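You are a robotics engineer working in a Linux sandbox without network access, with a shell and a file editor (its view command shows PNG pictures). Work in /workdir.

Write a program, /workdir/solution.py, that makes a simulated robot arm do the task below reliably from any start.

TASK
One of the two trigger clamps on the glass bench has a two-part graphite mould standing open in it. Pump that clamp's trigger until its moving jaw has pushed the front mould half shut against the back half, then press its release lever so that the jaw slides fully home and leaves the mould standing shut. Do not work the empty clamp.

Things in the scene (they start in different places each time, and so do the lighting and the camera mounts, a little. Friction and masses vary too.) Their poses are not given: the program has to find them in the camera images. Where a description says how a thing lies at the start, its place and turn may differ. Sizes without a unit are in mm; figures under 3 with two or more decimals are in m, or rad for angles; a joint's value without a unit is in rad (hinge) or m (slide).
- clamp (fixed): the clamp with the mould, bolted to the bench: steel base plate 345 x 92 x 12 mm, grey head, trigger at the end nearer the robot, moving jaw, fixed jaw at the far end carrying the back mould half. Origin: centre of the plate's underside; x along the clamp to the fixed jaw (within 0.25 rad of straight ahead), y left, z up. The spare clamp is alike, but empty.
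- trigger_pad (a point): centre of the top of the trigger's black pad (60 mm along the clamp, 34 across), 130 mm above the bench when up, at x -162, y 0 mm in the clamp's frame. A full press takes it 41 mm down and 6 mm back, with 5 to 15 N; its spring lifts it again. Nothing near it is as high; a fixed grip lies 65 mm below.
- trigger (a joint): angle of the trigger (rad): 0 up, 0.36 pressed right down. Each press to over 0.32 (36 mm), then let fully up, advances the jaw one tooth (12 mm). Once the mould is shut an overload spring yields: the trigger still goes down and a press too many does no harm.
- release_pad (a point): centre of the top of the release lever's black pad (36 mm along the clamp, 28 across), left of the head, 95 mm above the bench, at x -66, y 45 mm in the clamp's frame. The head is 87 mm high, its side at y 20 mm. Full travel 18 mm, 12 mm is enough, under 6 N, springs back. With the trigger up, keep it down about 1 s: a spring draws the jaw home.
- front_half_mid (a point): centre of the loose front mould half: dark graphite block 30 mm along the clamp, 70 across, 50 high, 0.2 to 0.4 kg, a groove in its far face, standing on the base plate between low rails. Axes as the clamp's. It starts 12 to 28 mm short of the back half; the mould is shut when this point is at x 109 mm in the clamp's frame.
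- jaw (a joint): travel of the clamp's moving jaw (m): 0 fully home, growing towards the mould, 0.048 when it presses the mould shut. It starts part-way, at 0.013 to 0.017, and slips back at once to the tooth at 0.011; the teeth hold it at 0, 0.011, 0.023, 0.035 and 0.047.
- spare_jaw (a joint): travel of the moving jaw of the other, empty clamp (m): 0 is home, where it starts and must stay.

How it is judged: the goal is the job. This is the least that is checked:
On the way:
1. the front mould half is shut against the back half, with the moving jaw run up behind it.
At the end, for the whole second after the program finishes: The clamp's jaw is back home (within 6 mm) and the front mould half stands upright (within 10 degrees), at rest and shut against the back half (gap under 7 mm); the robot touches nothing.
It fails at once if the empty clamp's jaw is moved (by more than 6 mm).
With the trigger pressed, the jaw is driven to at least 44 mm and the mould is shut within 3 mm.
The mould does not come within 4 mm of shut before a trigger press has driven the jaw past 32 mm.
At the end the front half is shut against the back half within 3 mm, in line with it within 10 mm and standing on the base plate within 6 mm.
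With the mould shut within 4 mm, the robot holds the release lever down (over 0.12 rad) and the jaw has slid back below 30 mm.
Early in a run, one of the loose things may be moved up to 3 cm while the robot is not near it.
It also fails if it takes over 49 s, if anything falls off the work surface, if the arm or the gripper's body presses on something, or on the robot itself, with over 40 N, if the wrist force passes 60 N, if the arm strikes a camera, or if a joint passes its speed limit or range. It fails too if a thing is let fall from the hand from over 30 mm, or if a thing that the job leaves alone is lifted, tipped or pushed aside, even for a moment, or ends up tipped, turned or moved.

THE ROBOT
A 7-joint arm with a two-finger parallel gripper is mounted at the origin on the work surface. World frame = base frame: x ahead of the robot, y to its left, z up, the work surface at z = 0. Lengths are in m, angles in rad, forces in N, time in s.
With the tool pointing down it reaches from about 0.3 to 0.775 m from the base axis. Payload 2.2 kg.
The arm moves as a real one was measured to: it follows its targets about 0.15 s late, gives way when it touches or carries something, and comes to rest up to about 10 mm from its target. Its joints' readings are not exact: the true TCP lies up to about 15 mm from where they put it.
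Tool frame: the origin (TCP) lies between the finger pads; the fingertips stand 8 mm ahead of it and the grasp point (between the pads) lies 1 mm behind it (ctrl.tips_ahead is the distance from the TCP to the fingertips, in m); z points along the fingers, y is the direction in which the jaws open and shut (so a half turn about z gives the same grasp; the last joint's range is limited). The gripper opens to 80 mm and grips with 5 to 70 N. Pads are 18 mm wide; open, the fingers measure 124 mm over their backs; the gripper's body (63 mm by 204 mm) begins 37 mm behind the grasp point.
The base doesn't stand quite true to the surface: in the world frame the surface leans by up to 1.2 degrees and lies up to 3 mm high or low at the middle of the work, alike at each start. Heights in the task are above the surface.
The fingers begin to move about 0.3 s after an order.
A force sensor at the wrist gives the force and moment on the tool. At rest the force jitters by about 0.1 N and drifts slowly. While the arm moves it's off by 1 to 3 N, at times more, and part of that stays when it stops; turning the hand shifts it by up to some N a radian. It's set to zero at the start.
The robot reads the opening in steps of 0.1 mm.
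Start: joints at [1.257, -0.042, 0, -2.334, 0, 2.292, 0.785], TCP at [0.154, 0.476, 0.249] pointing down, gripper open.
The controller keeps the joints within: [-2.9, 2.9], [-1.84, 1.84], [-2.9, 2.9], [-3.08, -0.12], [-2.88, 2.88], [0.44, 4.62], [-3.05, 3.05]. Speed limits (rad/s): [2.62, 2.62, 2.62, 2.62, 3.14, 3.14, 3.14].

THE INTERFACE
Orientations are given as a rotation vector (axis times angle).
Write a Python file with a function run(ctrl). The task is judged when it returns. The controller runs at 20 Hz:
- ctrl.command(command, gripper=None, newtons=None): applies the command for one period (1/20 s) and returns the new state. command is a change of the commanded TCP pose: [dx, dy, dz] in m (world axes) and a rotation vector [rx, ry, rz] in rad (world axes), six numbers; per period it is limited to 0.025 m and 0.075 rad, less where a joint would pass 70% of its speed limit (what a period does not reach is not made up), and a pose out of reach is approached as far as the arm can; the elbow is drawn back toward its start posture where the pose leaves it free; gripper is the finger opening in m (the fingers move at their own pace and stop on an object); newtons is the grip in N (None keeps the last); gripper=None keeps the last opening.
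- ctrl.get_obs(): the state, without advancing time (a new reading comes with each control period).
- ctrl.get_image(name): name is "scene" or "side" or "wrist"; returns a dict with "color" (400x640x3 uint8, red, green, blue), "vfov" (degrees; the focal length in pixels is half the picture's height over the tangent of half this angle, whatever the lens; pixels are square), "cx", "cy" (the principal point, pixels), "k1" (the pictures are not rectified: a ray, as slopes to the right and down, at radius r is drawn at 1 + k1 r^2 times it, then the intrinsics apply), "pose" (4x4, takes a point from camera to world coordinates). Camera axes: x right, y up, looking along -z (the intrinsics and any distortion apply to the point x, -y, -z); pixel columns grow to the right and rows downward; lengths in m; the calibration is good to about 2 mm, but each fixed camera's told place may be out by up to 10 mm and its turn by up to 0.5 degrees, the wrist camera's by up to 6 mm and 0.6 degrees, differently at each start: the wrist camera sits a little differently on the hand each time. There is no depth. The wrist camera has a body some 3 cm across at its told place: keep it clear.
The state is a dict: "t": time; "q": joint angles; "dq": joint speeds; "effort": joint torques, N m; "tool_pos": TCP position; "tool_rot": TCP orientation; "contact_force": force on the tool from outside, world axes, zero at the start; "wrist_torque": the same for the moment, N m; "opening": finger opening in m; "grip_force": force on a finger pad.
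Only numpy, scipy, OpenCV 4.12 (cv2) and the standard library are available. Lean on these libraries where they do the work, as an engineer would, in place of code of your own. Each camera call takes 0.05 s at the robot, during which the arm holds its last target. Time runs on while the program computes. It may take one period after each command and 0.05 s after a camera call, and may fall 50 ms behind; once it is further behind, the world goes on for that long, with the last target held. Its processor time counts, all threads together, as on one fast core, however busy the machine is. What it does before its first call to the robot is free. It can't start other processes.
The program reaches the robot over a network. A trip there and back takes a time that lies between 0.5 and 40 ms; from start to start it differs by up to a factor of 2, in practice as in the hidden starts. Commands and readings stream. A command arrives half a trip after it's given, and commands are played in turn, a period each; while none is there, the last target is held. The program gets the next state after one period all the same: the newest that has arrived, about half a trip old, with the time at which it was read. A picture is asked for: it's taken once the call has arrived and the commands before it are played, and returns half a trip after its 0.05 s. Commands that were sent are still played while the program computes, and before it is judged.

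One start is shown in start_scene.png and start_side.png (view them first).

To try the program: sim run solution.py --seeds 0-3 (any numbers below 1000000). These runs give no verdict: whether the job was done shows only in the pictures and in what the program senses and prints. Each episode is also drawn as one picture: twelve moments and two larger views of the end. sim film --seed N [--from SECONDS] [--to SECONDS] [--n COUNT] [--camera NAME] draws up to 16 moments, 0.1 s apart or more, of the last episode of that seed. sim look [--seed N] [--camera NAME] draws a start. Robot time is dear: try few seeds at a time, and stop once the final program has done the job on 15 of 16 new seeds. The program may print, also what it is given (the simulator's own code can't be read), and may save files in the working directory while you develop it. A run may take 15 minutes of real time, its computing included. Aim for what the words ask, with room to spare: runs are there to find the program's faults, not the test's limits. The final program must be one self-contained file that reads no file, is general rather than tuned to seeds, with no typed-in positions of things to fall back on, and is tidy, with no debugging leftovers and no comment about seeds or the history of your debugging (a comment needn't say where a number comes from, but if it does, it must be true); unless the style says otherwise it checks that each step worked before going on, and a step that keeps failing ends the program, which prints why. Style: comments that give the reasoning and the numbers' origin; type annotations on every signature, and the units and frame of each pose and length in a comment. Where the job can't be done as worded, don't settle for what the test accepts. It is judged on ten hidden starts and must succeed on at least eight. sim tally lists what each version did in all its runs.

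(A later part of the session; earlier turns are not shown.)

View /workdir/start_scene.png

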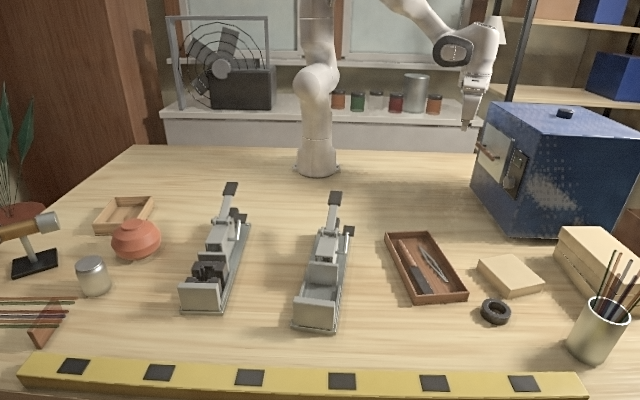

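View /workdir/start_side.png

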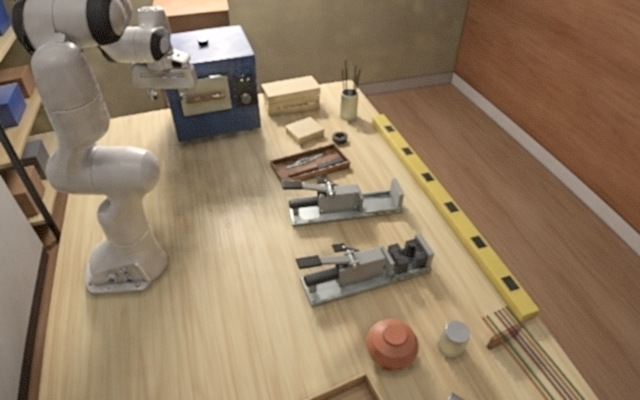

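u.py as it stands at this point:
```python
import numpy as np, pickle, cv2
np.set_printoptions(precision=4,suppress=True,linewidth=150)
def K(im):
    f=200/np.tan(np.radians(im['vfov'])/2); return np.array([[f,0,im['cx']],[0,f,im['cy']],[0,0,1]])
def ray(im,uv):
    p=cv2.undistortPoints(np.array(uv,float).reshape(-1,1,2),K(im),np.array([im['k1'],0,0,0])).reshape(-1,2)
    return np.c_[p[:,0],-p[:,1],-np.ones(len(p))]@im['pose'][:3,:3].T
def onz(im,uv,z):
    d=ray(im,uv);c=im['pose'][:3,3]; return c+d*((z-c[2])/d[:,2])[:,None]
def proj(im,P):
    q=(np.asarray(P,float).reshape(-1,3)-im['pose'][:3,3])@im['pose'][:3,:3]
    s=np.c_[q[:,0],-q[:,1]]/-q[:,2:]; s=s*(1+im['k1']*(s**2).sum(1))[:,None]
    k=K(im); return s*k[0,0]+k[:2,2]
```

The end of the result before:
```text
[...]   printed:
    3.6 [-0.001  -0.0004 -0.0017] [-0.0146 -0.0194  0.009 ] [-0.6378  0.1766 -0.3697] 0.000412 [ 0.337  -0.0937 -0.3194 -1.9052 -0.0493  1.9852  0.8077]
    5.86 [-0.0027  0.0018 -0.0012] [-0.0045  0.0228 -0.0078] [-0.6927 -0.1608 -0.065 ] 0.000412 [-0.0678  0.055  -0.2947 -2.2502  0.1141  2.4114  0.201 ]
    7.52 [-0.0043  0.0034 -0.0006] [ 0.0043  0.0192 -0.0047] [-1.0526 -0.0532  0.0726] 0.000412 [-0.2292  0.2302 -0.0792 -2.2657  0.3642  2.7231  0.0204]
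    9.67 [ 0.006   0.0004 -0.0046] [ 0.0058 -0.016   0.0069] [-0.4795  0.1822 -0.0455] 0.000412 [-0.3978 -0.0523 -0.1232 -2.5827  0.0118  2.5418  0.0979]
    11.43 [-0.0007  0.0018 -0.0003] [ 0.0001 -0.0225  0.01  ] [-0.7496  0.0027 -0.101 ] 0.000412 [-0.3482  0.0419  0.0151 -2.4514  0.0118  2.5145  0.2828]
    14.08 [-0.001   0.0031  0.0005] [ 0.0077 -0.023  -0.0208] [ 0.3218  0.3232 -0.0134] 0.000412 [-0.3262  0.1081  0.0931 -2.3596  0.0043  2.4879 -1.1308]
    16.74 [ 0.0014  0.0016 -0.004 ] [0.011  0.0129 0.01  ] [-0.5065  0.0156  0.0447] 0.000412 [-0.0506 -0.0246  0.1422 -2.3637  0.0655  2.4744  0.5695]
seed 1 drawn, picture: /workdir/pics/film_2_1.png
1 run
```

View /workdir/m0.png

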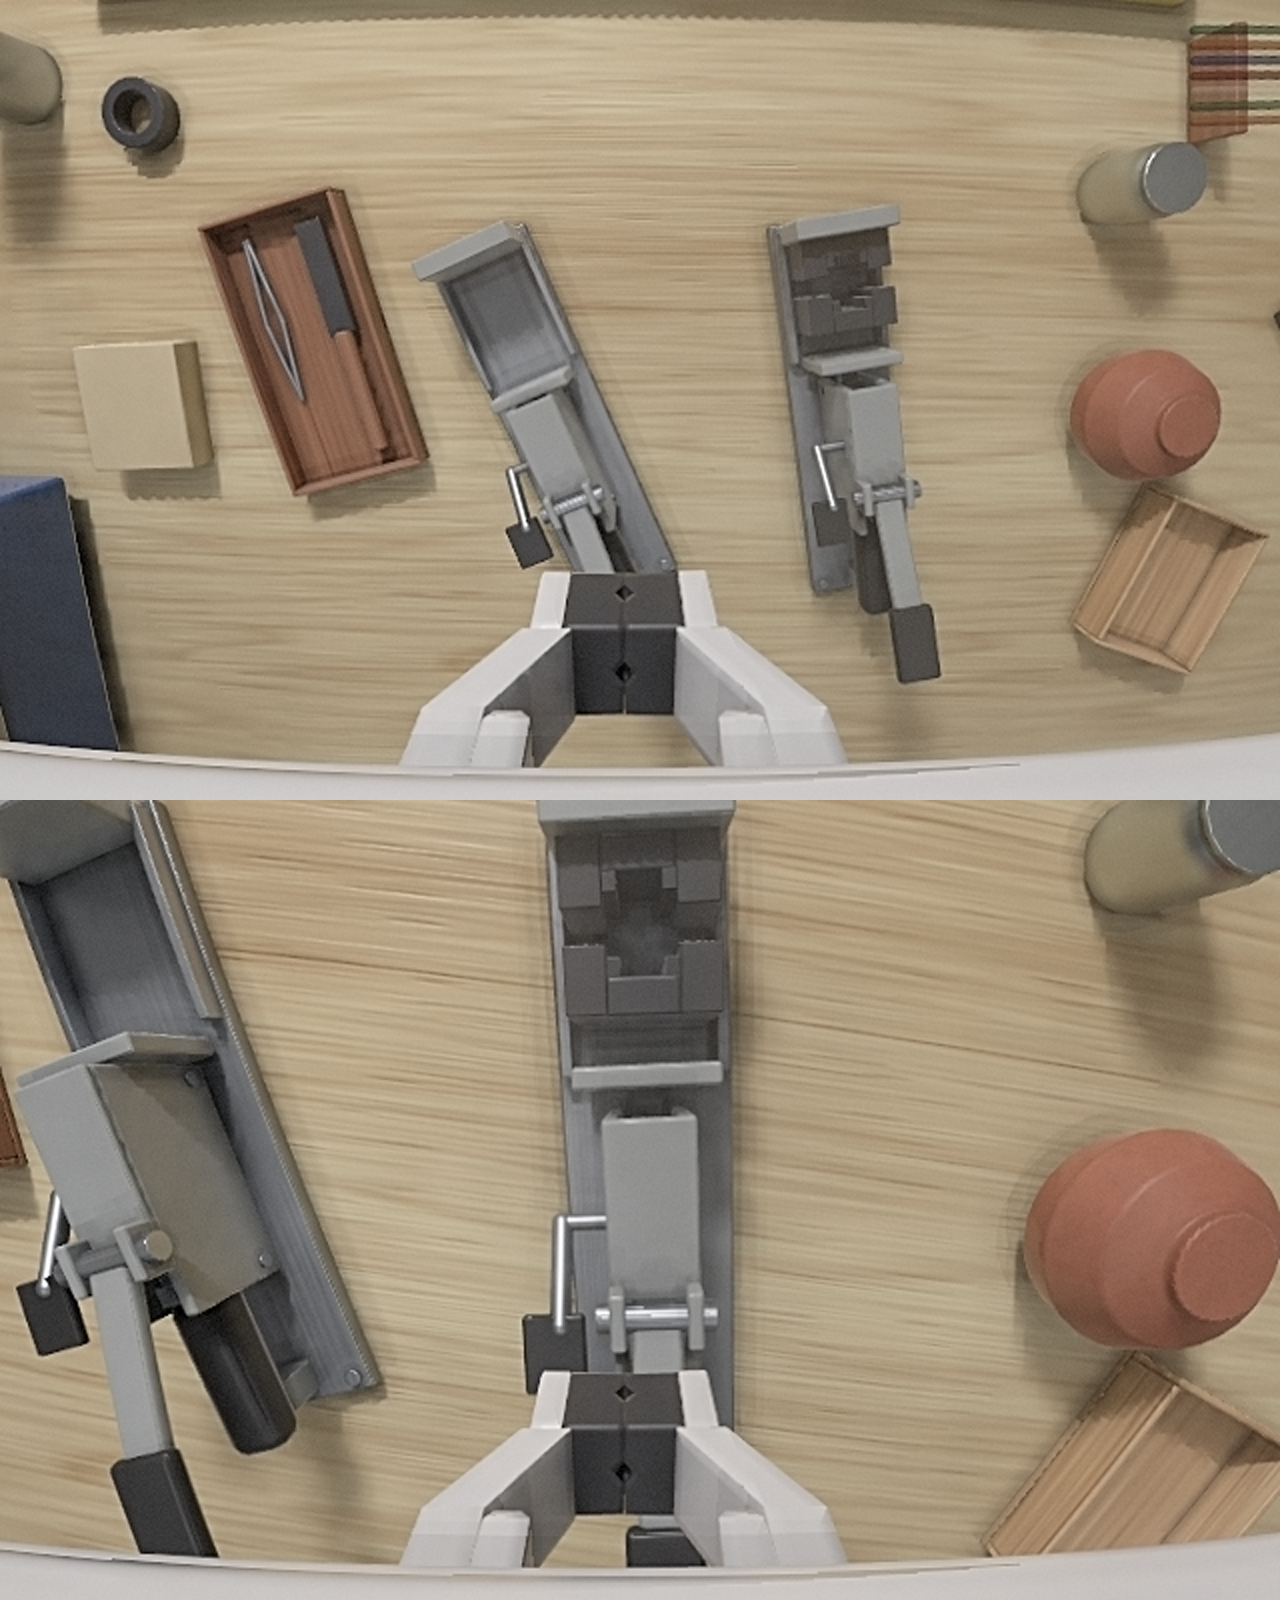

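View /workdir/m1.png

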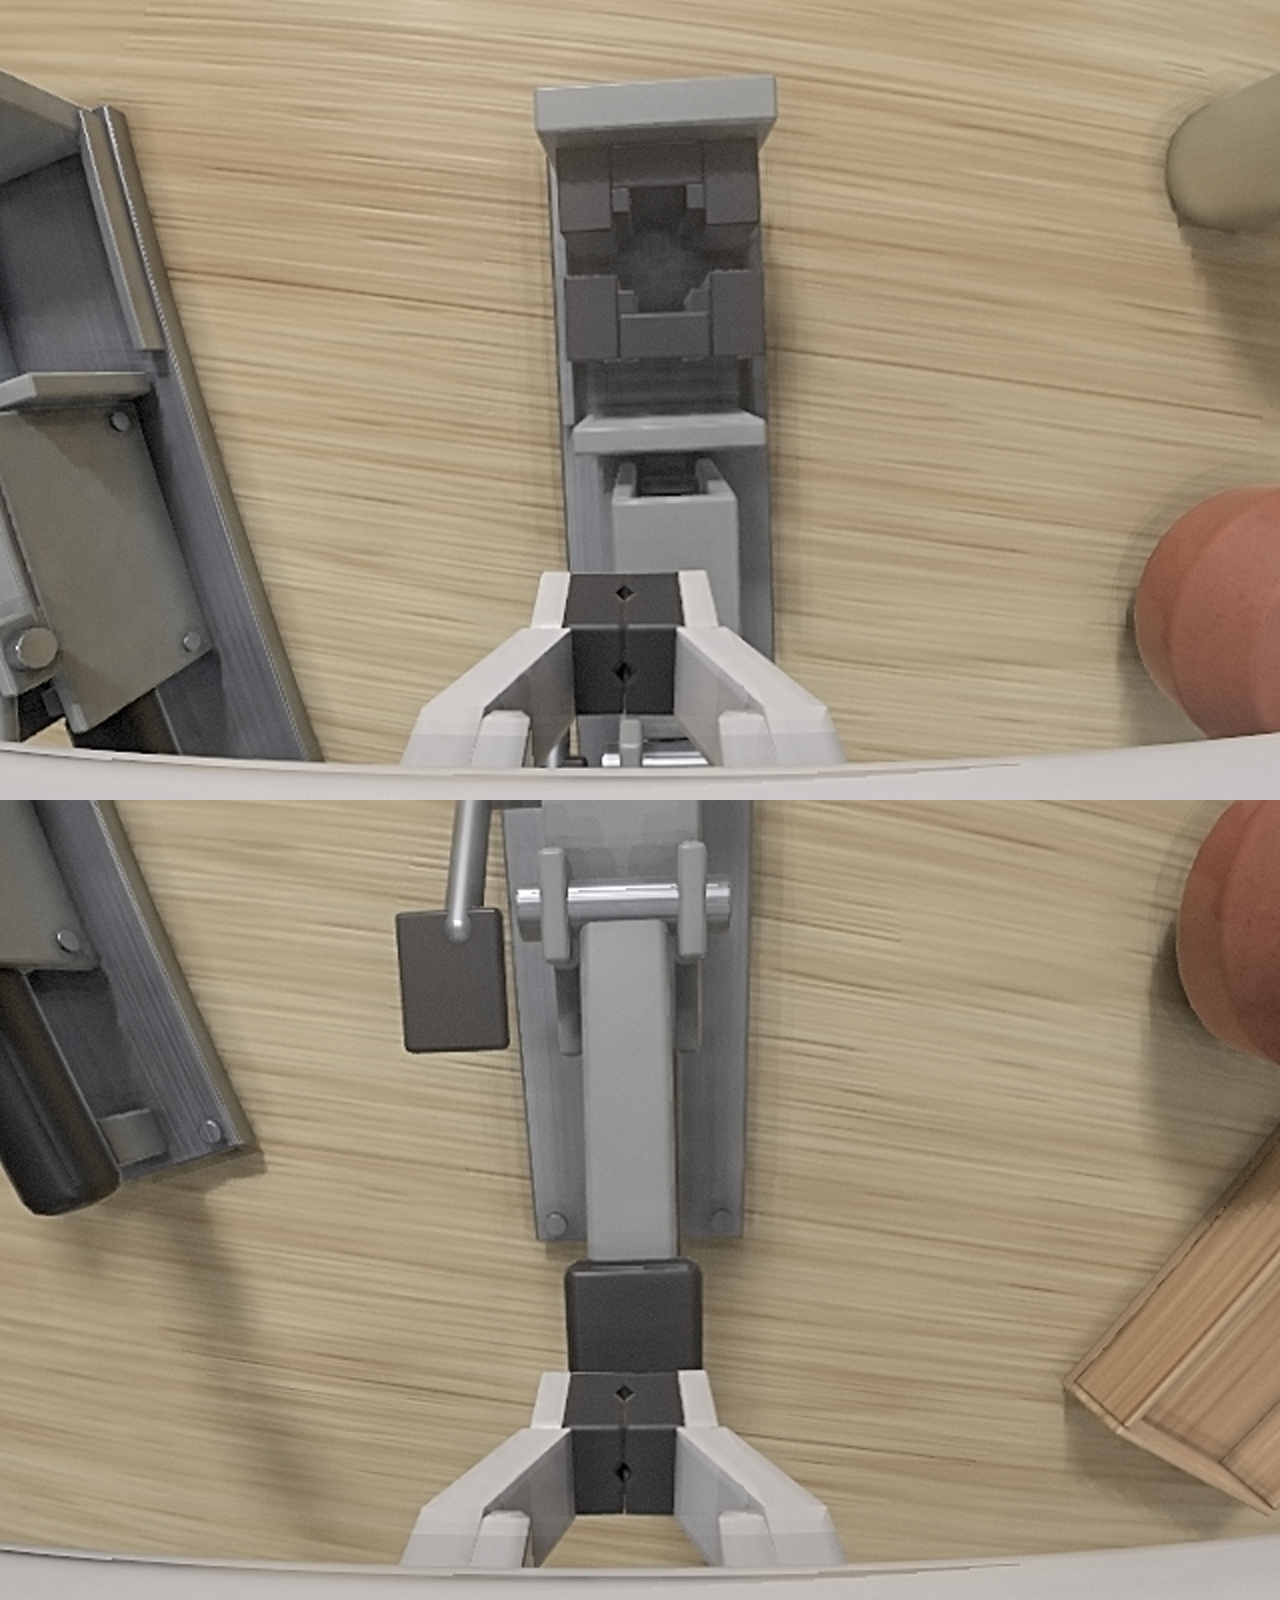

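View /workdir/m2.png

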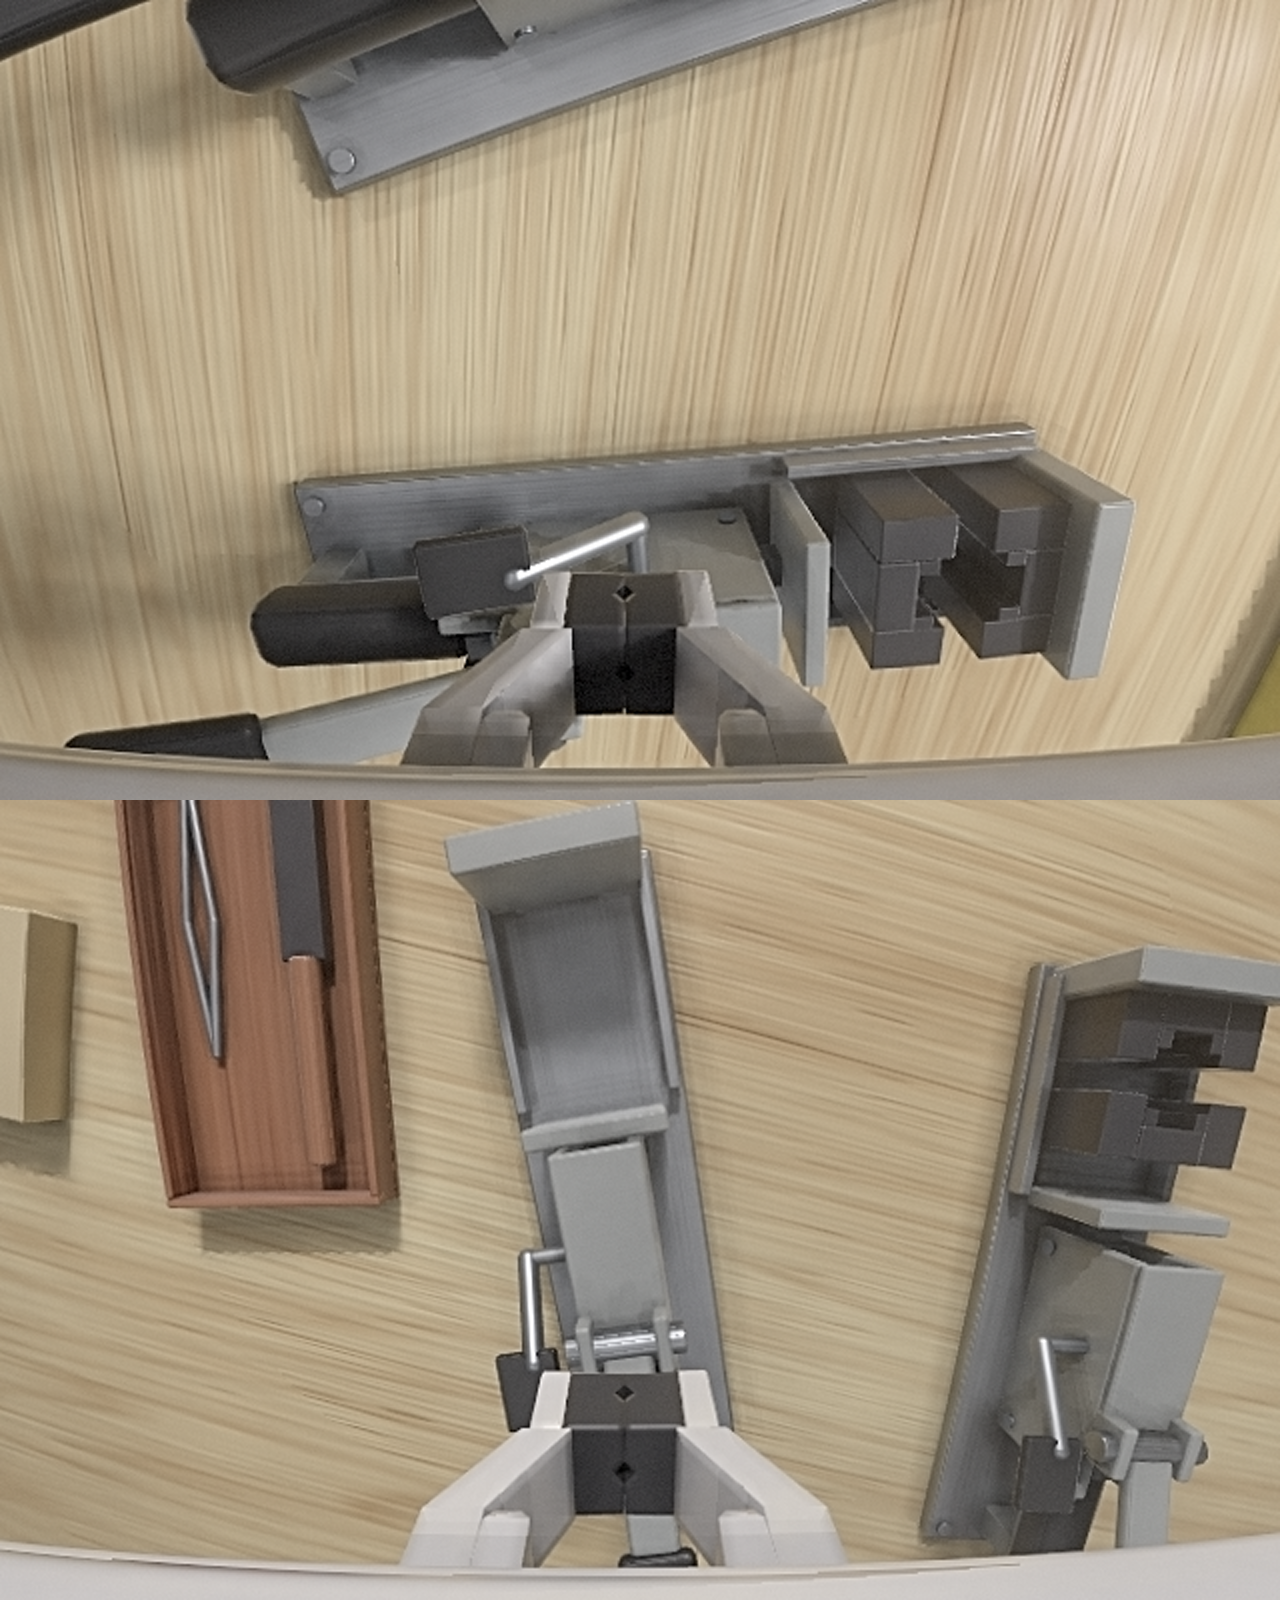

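```bash
cd /workdir; cat > ba.py <<'E'
from u import *
from scipy.optimize import least_squares
from scipy.spatial.transform import Rotation as R
L=pickle.load(open('d/v1.pkl','rb'))
P0=dict(fx0=155,fx1=170,fy=42,fz=80,jx0=48,jx1=56,jy=34,jz=65,hx=30,mx=75,bx=124,px=-45,py=28,pz=100,ax0=-50,az0=105,ax1=-132,az1=120,ay=11,tz=130)
def pts(p):
    g=type('g',(),p)
    return {0:[((172.5,46,12),(767,228)),((-172.5,46,12),(812,594)),((-132,17,g.tz),(888,609)),((-132,-17,g.tz),(931,603)),((-192,-17,260-g.tz),(941,678)),((-192,17,260-g.tz),(898,683)),((g.fx1,g.fy,g.fz),(783,221)),((g.fx1,-g.fy,g.fz),(898,205)),((g.fx0,-g.fy,g.fz),(900,222)),((g.hx,20,87),(848,390)),((g.hx,-20,87),(893,385))],
    1:[((g.jx1,g.jy,g.jz),(572,268)),((g.jx1,-g.jy,g.jz),(722,263)),((g.jx0,g.jy,g.jz),(573,288)),((g.jx0,-g.jy,g.jz),(723,283)),((g.hx,20,87),(603,320)),((g.hx,-20,87),(697,317)),((-48,59,95),(523,516)),((-48,31,95),(583,514)),((g.px,g.py,g.pz),(597,519)),((g.px,-g.py,g.pz),(718,516)),((g.mx,35,62),(565,215)),((g.mx,-35,62),(724,211)),((g.mx+30,35,62),(563,146)),((g.mx+30,-35,62),(723,141)),((g.ax0,g.ay,g.az0),(633,532)),((g.ax0,-g.ay,g.az0),(682,531))],
    2:[((g.fx1,g.fy,g.fz),(536,89)),((g.fx1,-g.fy,g.fz),(775,75)),((g.fx0,-g.fy,g.fz),(776,117)),((g.fx0,g.fy,g.fz),(536,131)),((g.mx+30,35,62),(565,276)),((g.mx+30,-35,62),(762,270)),((g.mx,-35,62),(765,355)),((g.mx,35,62),(567,362)),((g.bx,35,62),(561,232)),((g.bx,-35,62),(759,222)),((g.jx1,g.jy,g.jz),(574,430)),((g.jx1,-g.jy,g.jz),(766,422)),((g.jx0,g.jy,g.jz),(575,452)),((g.jx0,-g.jy,g.jz),(767,445)),((g.hx,20,87),(612,502)),((g.hx,-20,87),(737,497))],
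    5:[((g.fx0,g.fy,g.fz),(1092,503)),((g.fx1,g.fy,g.fz),(1134,499)),((g.fx1,-g.fy,g.fz),(1101,677)),((g.fx0,-g.fy,g.fz),(1061,680)),((g.jx0,g.jy,g.jz),(809,544)),((g.jx1,g.jy,g.jz),(830,542)),((g.jx1,-g.jy,g.jz),(823,682)),((g.jx0,-g.jy,g.jz),(804,684)),((-172.5,46,12),(294,484)),((172.5,46,12),(1034,432)),((-84,59,95),(415,543)),((-48,59,95),(525,525)),((-84,31,95),(424,616)),((-132,17,g.tz),(259,714)),((g.mx,35,62),(883,520)),((g.mx+30,35,62),(957,515)),((g.mx+30,-35,62),(940,663)),((g.mx,-35,62),(870,668)),((g.hx,20,87),(779,602)),((g.bx,35,62),(1003,509)),((g.ax1,g.ay,g.az1),(262,740))],
    3:[((-48,59,95),(395,112)),((-48,31,95),(501,108)),((-84,31,95),(510,248)),((-84,59,95),(405,252)),((-172.5,46,12),(537,440)),((-172.5,-46,12),(743,437)),((-132,17,g.tz),(565,465)),((-132,-17,g.tz),(702,463)),((g.ax0,g.ay,g.az0),(582,122)),((g.ax0,-g.ay,g.az0),(668,120)),((g.ax1,g.ay,g.az1),(586,459)),((g.ax1,-g.ay,g.az1),(677,457)),((g.px,g.py,g.pz),(518,103)),((g.px,-g.py,g.pz),(730,100))]}
V=[0,1,2,5,3];n=len(P0)
def res(x,show=False):
    p=dict(zip(P0,x[:n]));out=[]
    for k,v in enumerate(V):
        q=x[n+6*k:n+6*k+6];d=pts(p)[v]
        W=R.from_rotvec(q[3:]).apply(np.array([a for a,b in d])/1000)+q[:3]
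        e=proj(L[v]['wrist'],W)-(np.array([b for a,b in d])/2-.25)
        if show: print(v,q,'\n',e.T.round(1))
        out+=[e.ravel(),q[3:5]*50]
    return np.concatenate(out)
s=least_squares(res,np.r_[list(P0.values()),[.53,-.19,0,0,0,.15]*5],loss='soft_l1',x_scale='jac');res(s.x,1);print(dict(zip(P0,s.x.round(1).tolist())))
o=L[0]['o'];T=np.eye(4);T[:3,:3]=R.from_rotvec(o['tool_rot']).as_matrix();T[:3,3]=o['tool_pos'];print(np.linalg.inv(T)@L[0]['wrist']['pose'])
im=L[0]['wrist']
print(2*proj(im,(T[:3,:3]@np.array([[.009,0,.008],[.009,0,0],[.009,0,-.01],[0,0,0]]).T).T+T[:3,3]))
E
python3 ba.py
```

```bash
cd /workdir; for s in $(seq 5 20); do sim look --seed $s --camera scene; done >/dev/null; python3 -c "
import cv2,numpy as np
im=[cv2.imread(f'pics/look_{i}.png')[130:350,80:560] for i in range(10,26)]
cv2.imwrite('m.png',np.vstack([np.hstack(im[i:i+3]) for i in range(0,15,3)]))"
```

View /workdir/m.png

```text
0 [ 0.528  -0.2002  0.0032 -0.0074 -0.0128  0.1738] 
 [[ 0.5 -0.3 -0.2 -0.4  0.1  0.5  5.5 -0.8 -0.9 -1.   1.4]
 [ 1.  -0.5  0.1 -0.6 -0.1  1.3 -0.8 -0.8  0.4  1.1 -0.5]]
1 [ 0.5248 -0.1951  0.0049  0.0011 -0.0084  0.1792] 
 [[ 0.4 -0.1  0.4 -0.5 -0.2  0.5 -1.1  1.  -0.1 -0.7  0.9 -0.3  0.2 -0.2 -0.2  0.1]
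 [ 0.1  0.  -0.7 -0.8  0.2 -0.   0.4  0.4  0.3 -0.2  0.7 -0.1  0.1 -0.3  0.1 -0.3]]
2 [ 0.5248 -0.1957  0.0078 -0.017  -0.0015  0.1907] 
 [[-0.7  0.5  1.   0.2 -0.9 -0.3 -0.1  0.1  0.1  0.2 -0.1 -0.1 -0.  -0.2 -0.3  0.7]
 [-0.2  0.4  1.2  0.4  1.  -0.7 -0.6  0.3 -0.5 -0.4 -0.3 -0.4  0.3 -0.2  0.1  0. ]]
5 [ 0.529  -0.2037  0.0077 -0.0276 -0.0191  0.1817] 
 [[ 3.1  0.5 -2.4  0.9 -0.8 -0.5 -0.1 -0.4  0.6 -0.4 -0.3  0.3  2.9 -1.8 -0.8  0.4  0.1  0.2  0.4 -1.7  0.5]
 [-0.   0.3 -0.7 -0.3 -0.3 -0.1  1.   0.7 -0.5 -0.3 -2.8  2.9 -2.4  1.1  0.1 -0.5 -0.4  0.2  0.2  0.8  0.2]]
3 [ 0.5261 -0.1939  0.0077 -0.0193 -0.0209  0.1861] 
 [[-1.7 -0.1  1.2  2.4 -0.8 -0.2 -1.7  0.1 -0.6  0.5  0.4 -0.6  0.4  0.7]
 [-0.2 -1.1  2.1  1.9  0.3  0.1 -1.  -1.   0.3 -0.2  0.   0.3  1.  -1.2]]
{'fx0': 158.1, 'fx1': 172.8, 'fy': 40.6, 'fz': 72.5, 'jx0': 49.2, 'jx1': 57.1, 'jy': 32.7, 'jz': 70.8, 'hx': 35.0, 'mx': 80.2, 'bx': 126.9, 'px': -48.6, 'py': 25.7, 'pz': 99.2, 'ax0': -53.6, 'az0': 102.2, 'ax1': -129.7, 'az1': 127.4, 'ay': 10.5, 'tz': 124.4}
[[ 0.0011  0.9489  0.3155  0.067 ]
 [ 1.     -0.0015  0.0009 -0.0031]
 [ 0.0013  0.3155 -0.9489 -0.0848]
 [ 0.      0.      0.      1.    ]]
[[643.715  540.6273]
 [644.9594 566.4508]
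 [646.7979 604.696 ]
 [644.3327 610.6539]]
```

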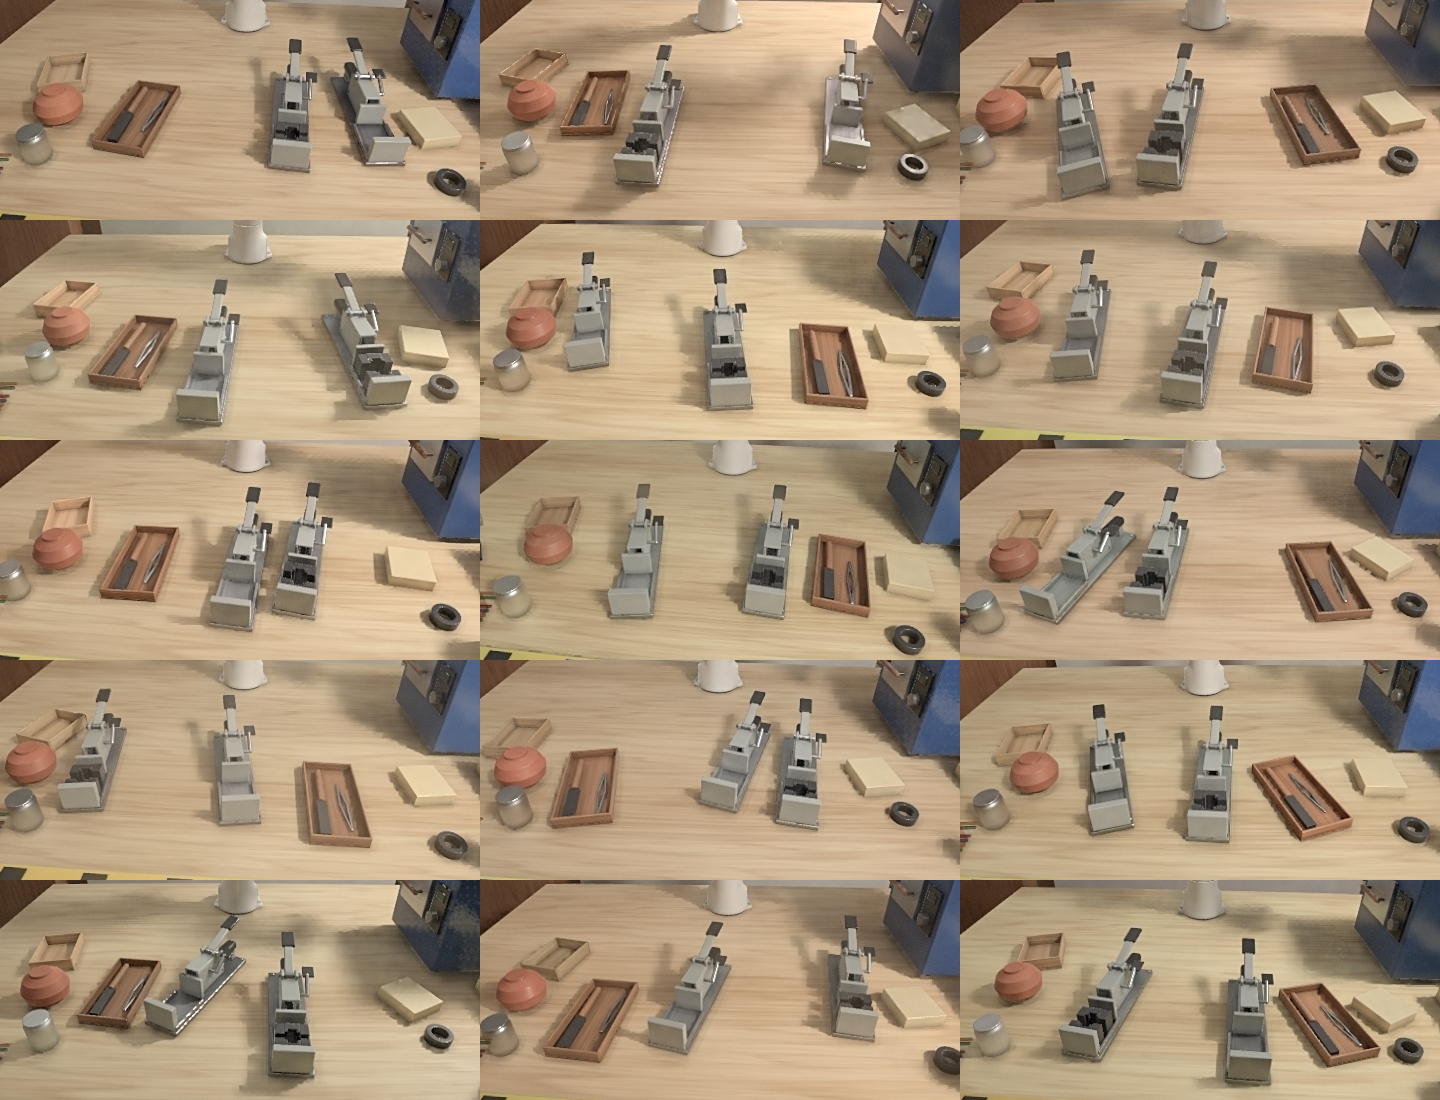

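```bash
cd /workdir; cat > g2.py <<'E'
exec_src=None
E
sed -n '1,/^def run/p' g1.py > g2.py; cat >> g2.py <<'E'
    a=A(ctrl);D=dict(start=ctrl.get_image('wrist'),o0=ctrl.get_obs())
    a.go([.50,0,.55],down(0,.2),2.5,0.0);a.wait(.4)
    D['o']=ctrl.get_obs()
    for n in ('wrist','scene','side'): D[n]=ctrl.get_image(n)
    k='%05d'%(abs(D['scene']['cx'])*1e4%1e5);print(k)
    pickle.dump(D,open(f'd/ov_{k}.pkl','wb'))
E
sim run g2.py --seeds 4-13 | grep -v drawn; python3 -c "
from u import *
import glob
F=sorted(glob.glob('d/ov_*'));D=[pickle.load(open(f,'rb')) for f in F];print(F)
im=[d['wrist']['color'][...,::-1] for d in D]
cv2.imwrite('m.png',np.vstack([np.hstack(im[i:i+2]) for i in range(0,10,2)]))
im=[cv2.resize(d['start']['color'][260:380,120:500,::-1],None,fx=2,fy=2,interpolation=cv2.INTER_CUBIC) for d in D]
cv2.imwrite('m0.png',np.vstack([np.hstack(im[i:i+2]) for i in range(0,10,2)]))
for d in D:
  o=d['o0'];from scipy.spatial.transform import Rotation as R
  T=np.eye(4);T[:3,:3]=R.from_rotvec(o['tool_rot']).as_matrix();T[:3,3]=o['tool_pos'];X=np.linalg.inv(T)@d['start']['pose'];s=d['start'];print(X[:3,3],R.from_matrix(X[:3,:3]).as_euler('xyz',degrees=True),s['vfov'],s['cx'],s['cy'],s['k1'],o['opening'])
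"
```

View /workdir/m.png

View /workdir/m0.png

```text
seed 4: ran (4.44 s)
  peaks (forces smoothed over 0.04 s; joint_speed as a share of its limit): {'wrist_N': 1.14, 'joint_speed': 0.24}
  printed:
    86538
seed 5: ran (4.43 s)
  peaks (forces smoothed over 0.04 s; joint_speed as a share of its limit): {'wrist_N': 1.13, 'joint_speed': 0.24}
  printed:
    86538
seed 6: ran (4.43 s)
  peaks (forces smoothed over 0.04 s; joint_speed as a share of its limit): {'wrist_N': 1.13, 'joint_speed': 0.24}
  printed:
    86538
seed 7: ran (4.42 s)
  peaks (forces smoothed over 0.04 s; joint_speed as a share of its limit): {'wrist_N': 1.14, 'joint_speed': 0.24}
  printed:
    86538
seed 8: ran (4.43 s)
  peaks (forces smoothed over 0.04 s; joint_speed as a share of its limit): {'wrist_N': 1.14, 'joint_speed': 0.24}
  printed:
    86538
seed 9: ran (4.42 s)
  peaks (forces smoothed over 0.04 s; joint_speed as a share of its limit): {'wrist_N': 1.13, 'joint_speed': 0.24}
  printed:
    86538
seed 10: ran (4.43 s)
  peaks (forces smoothed over 0.04 s; joint_speed as a share of its limit): {'wrist_N': 1.14, 'joint_speed': 0.24}
  printed:
    86538
seed 11: ran (4.44 s)
  peaks (forces smoothed over 0.04 s; joint_speed as a share of its limit): {'wrist_N': 1.14, 'joint_speed': 0.24}
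  printed:
    86538
seed 12: ran (4.43 s)
  peaks (forces smoothed over 0.04 s; joint_speed as a share of its limit): {'wrist_N': 1.14, 'joint_speed': 0.24}
  printed:
    86538
seed 13: ran (4.43 s)
  peaks (forces smoothed over 0.04 s; joint_speed as a share of its limit): {'wrist_N': 1.14, 'joint_speed': 0.24}
  printed:
    86538
10 run
['d/ov_86538.pkl']
Traceback (most recent call last):
  File "<string>", line 6, in <module>
    cv2.imwrite('m.png',np.vstack([np.hstack(im[i:i+2]) for i in range(0,10,2)]))
                                   ~~~~~~~~~^^^^^^^^^^^
ValueError: need at least one array to concatenate
```

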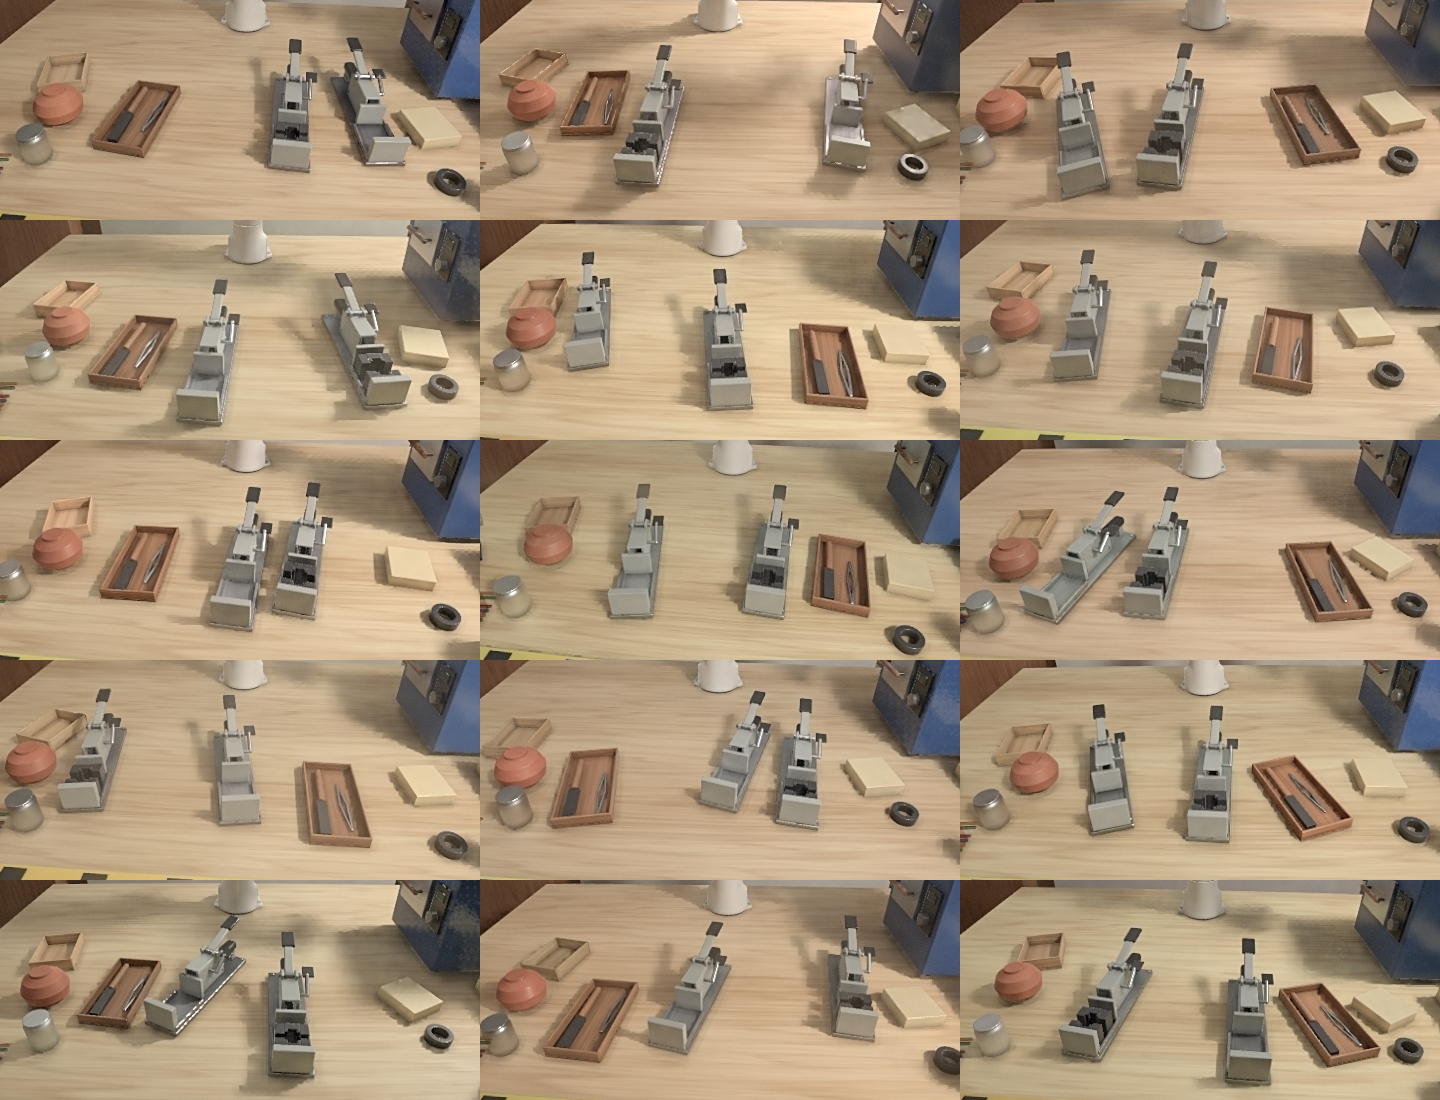

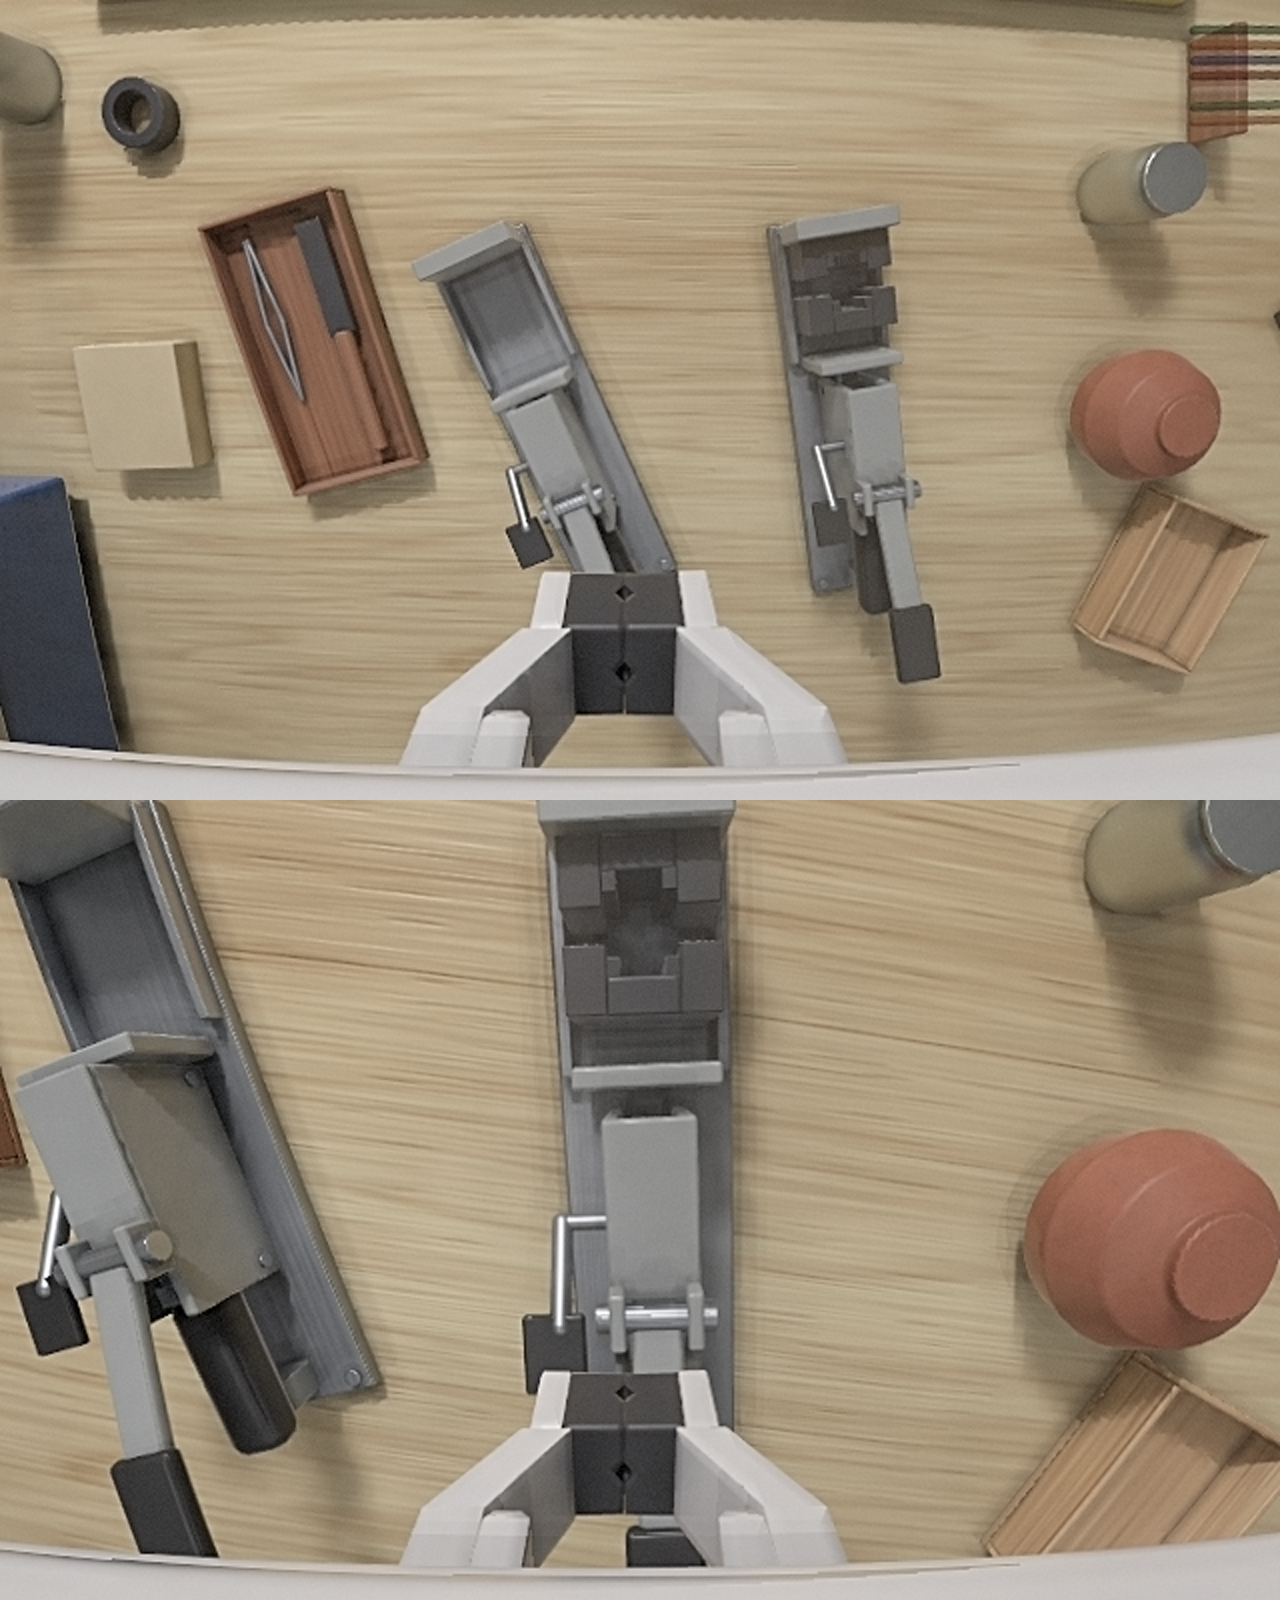

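```bash
cd /workdir; cat > co.py <<'E'
from u import *
import time
def grid(xs,ys,z): return np.array([(x,y,z) for x in xs for y in ys],float)/1000
BLACK=np.vstack([grid([-182],[-9,9],134),grid([-162],[-9,9],130),grid([-142],[-9,9],126),grid([-76,-62],[39,51],95)])
LIGHT=np.vstack([grid([-120],[0],120),grid([-100],[0],114),grid([-80],[0],108),grid([-20,0,24],[-12,12],87),grid([165],[-30,0,30],72)])
PLATE=grid([-160,-110,-20,30,80,130],[-38,38],12)
BENCH=np.vstack([grid([-150,-100,-50,0,50,100,150],[-62,62],0),grid([195],[-30,0,30],40)])
def feats(im):
    c=cv2.GaussianBlur(im['color'].astype(np.float32),(0,0),1.0)+4
    lum=np.log(c.mean(2)); ch=(c.max(2)-c.min(2))/c.max(2)
    return lum,ch
def search(im):
    lum,ch=feats(im)
    l0=np.median(lum[:280]);c0=np.median(ch[:280])
    grey=np.clip((0.8*c0-ch)/(0.4*c0),0,1)
    dark=np.clip((l0-lum-0.25)/0.45,0,1)
    maps=[(BLACK,dark*np.maximum(grey,.5)),(LIGHT,grey*(1-dark)),(PLATE,grey),(BENCH,1-grey)]
    for _,m in maps: m[283:,200:440]=.5;m[365:]=.5
    xs=np.arange(.42,.70,.004);ys=np.arange(-.45,.45,.004);yaws=np.arange(-.7,.701,.035)
    # rectified
    X,Y=np.meshgrid(np.arange(.42-.24,.70+.24,.002),np.arange(-.45-.24,.45+.24,.002),indexing='ij')
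    S=np.zeros((len(yaws),len(xs),len(ys)),np.float32);cache={}
    for P,m in maps:
        for z in np.unique(P[:,2]):
            uv=proj(im,np.c_[X.ravel(),Y.ravel(),np.full(X.size,z)]).astype(np.float32).reshape(*X.shape,2)
            top=cv2.remap(m,uv,None,cv2.INTER_LINEAR,borderValue=.5)
            for k,a in enumerate(yaws):
                for p in P[P[:,2]==z]:
                    i=int(round((.24+p[0]*np.cos(a)-p[1]*np.sin(a))/.002));j=int(round((.24+p[0]*np.sin(a)+p[1]*np.cos(a))/.002))
                    S[k]+=top[i:i+2*len(xs):2,j:j+2*len(ys):2]/len(P)/4
    out=[]
    for _ in range(3):
        k,i,j=np.unravel_index(S.argmax(),S.shape);out.append((xs[i],ys[j],yaws[k],S[k,i,j]));S[:,:,abs(ys-ys[j])<.09]=0
    return np.array(out),np.hstack([grey,dark])
if __name__=='__main__':
    ims=[pickle.load(open('d/ov_86538.pkl','rb'))['wrist'],pickle.load(open('d/v1.pkl','rb'))[0]['wrist']];O=[]
    for im in ims:
        t=time.time();r,dbg=search(im);print(r,time.time()-t)
        v=cv2.resize(im['color'][...,::-1],None,fx=2,fy=2)
        for x,y,a,s in r[:2]:
            Rz=np.array([[np.cos(a),-np.sin(a),0],[np.sin(a),np.cos(a),0],[0,0,1]])
            for P,c in zip((BLACK,LIGHT,PLATE,BENCH),((0,0,255),(0,255,0),(255,0,0),(255,0,255))):
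                for u in proj(im,P@Rz.T+[x,y,0]): cv2.circle(v,tuple((u*2+.5).astype(int)),2,c,-1)
        O+=[v[100:700],cv2.cvtColor((dbg*255).astype(np.uint8),cv2.COLOR_GRAY2BGR)[50:350]]
    cv2.imwrite('m.png',np.vstack(O))
E
python3 co.py
```

View /workdir/m.png

```text
[[ 0.592  -0.106  -0.105   0.9766]
 [ 0.604  -0.306  -0.385   0.8602]
 [ 0.54    0.434   0.07    0.4764]] 0.9465582370758057
[[ 0.532  -0.206   0.14    0.9332]
 [ 0.52    0.058   0.42    0.8793]
 [ 0.42   -0.034   0.7     0.5372]] 0.5584039688110352
```

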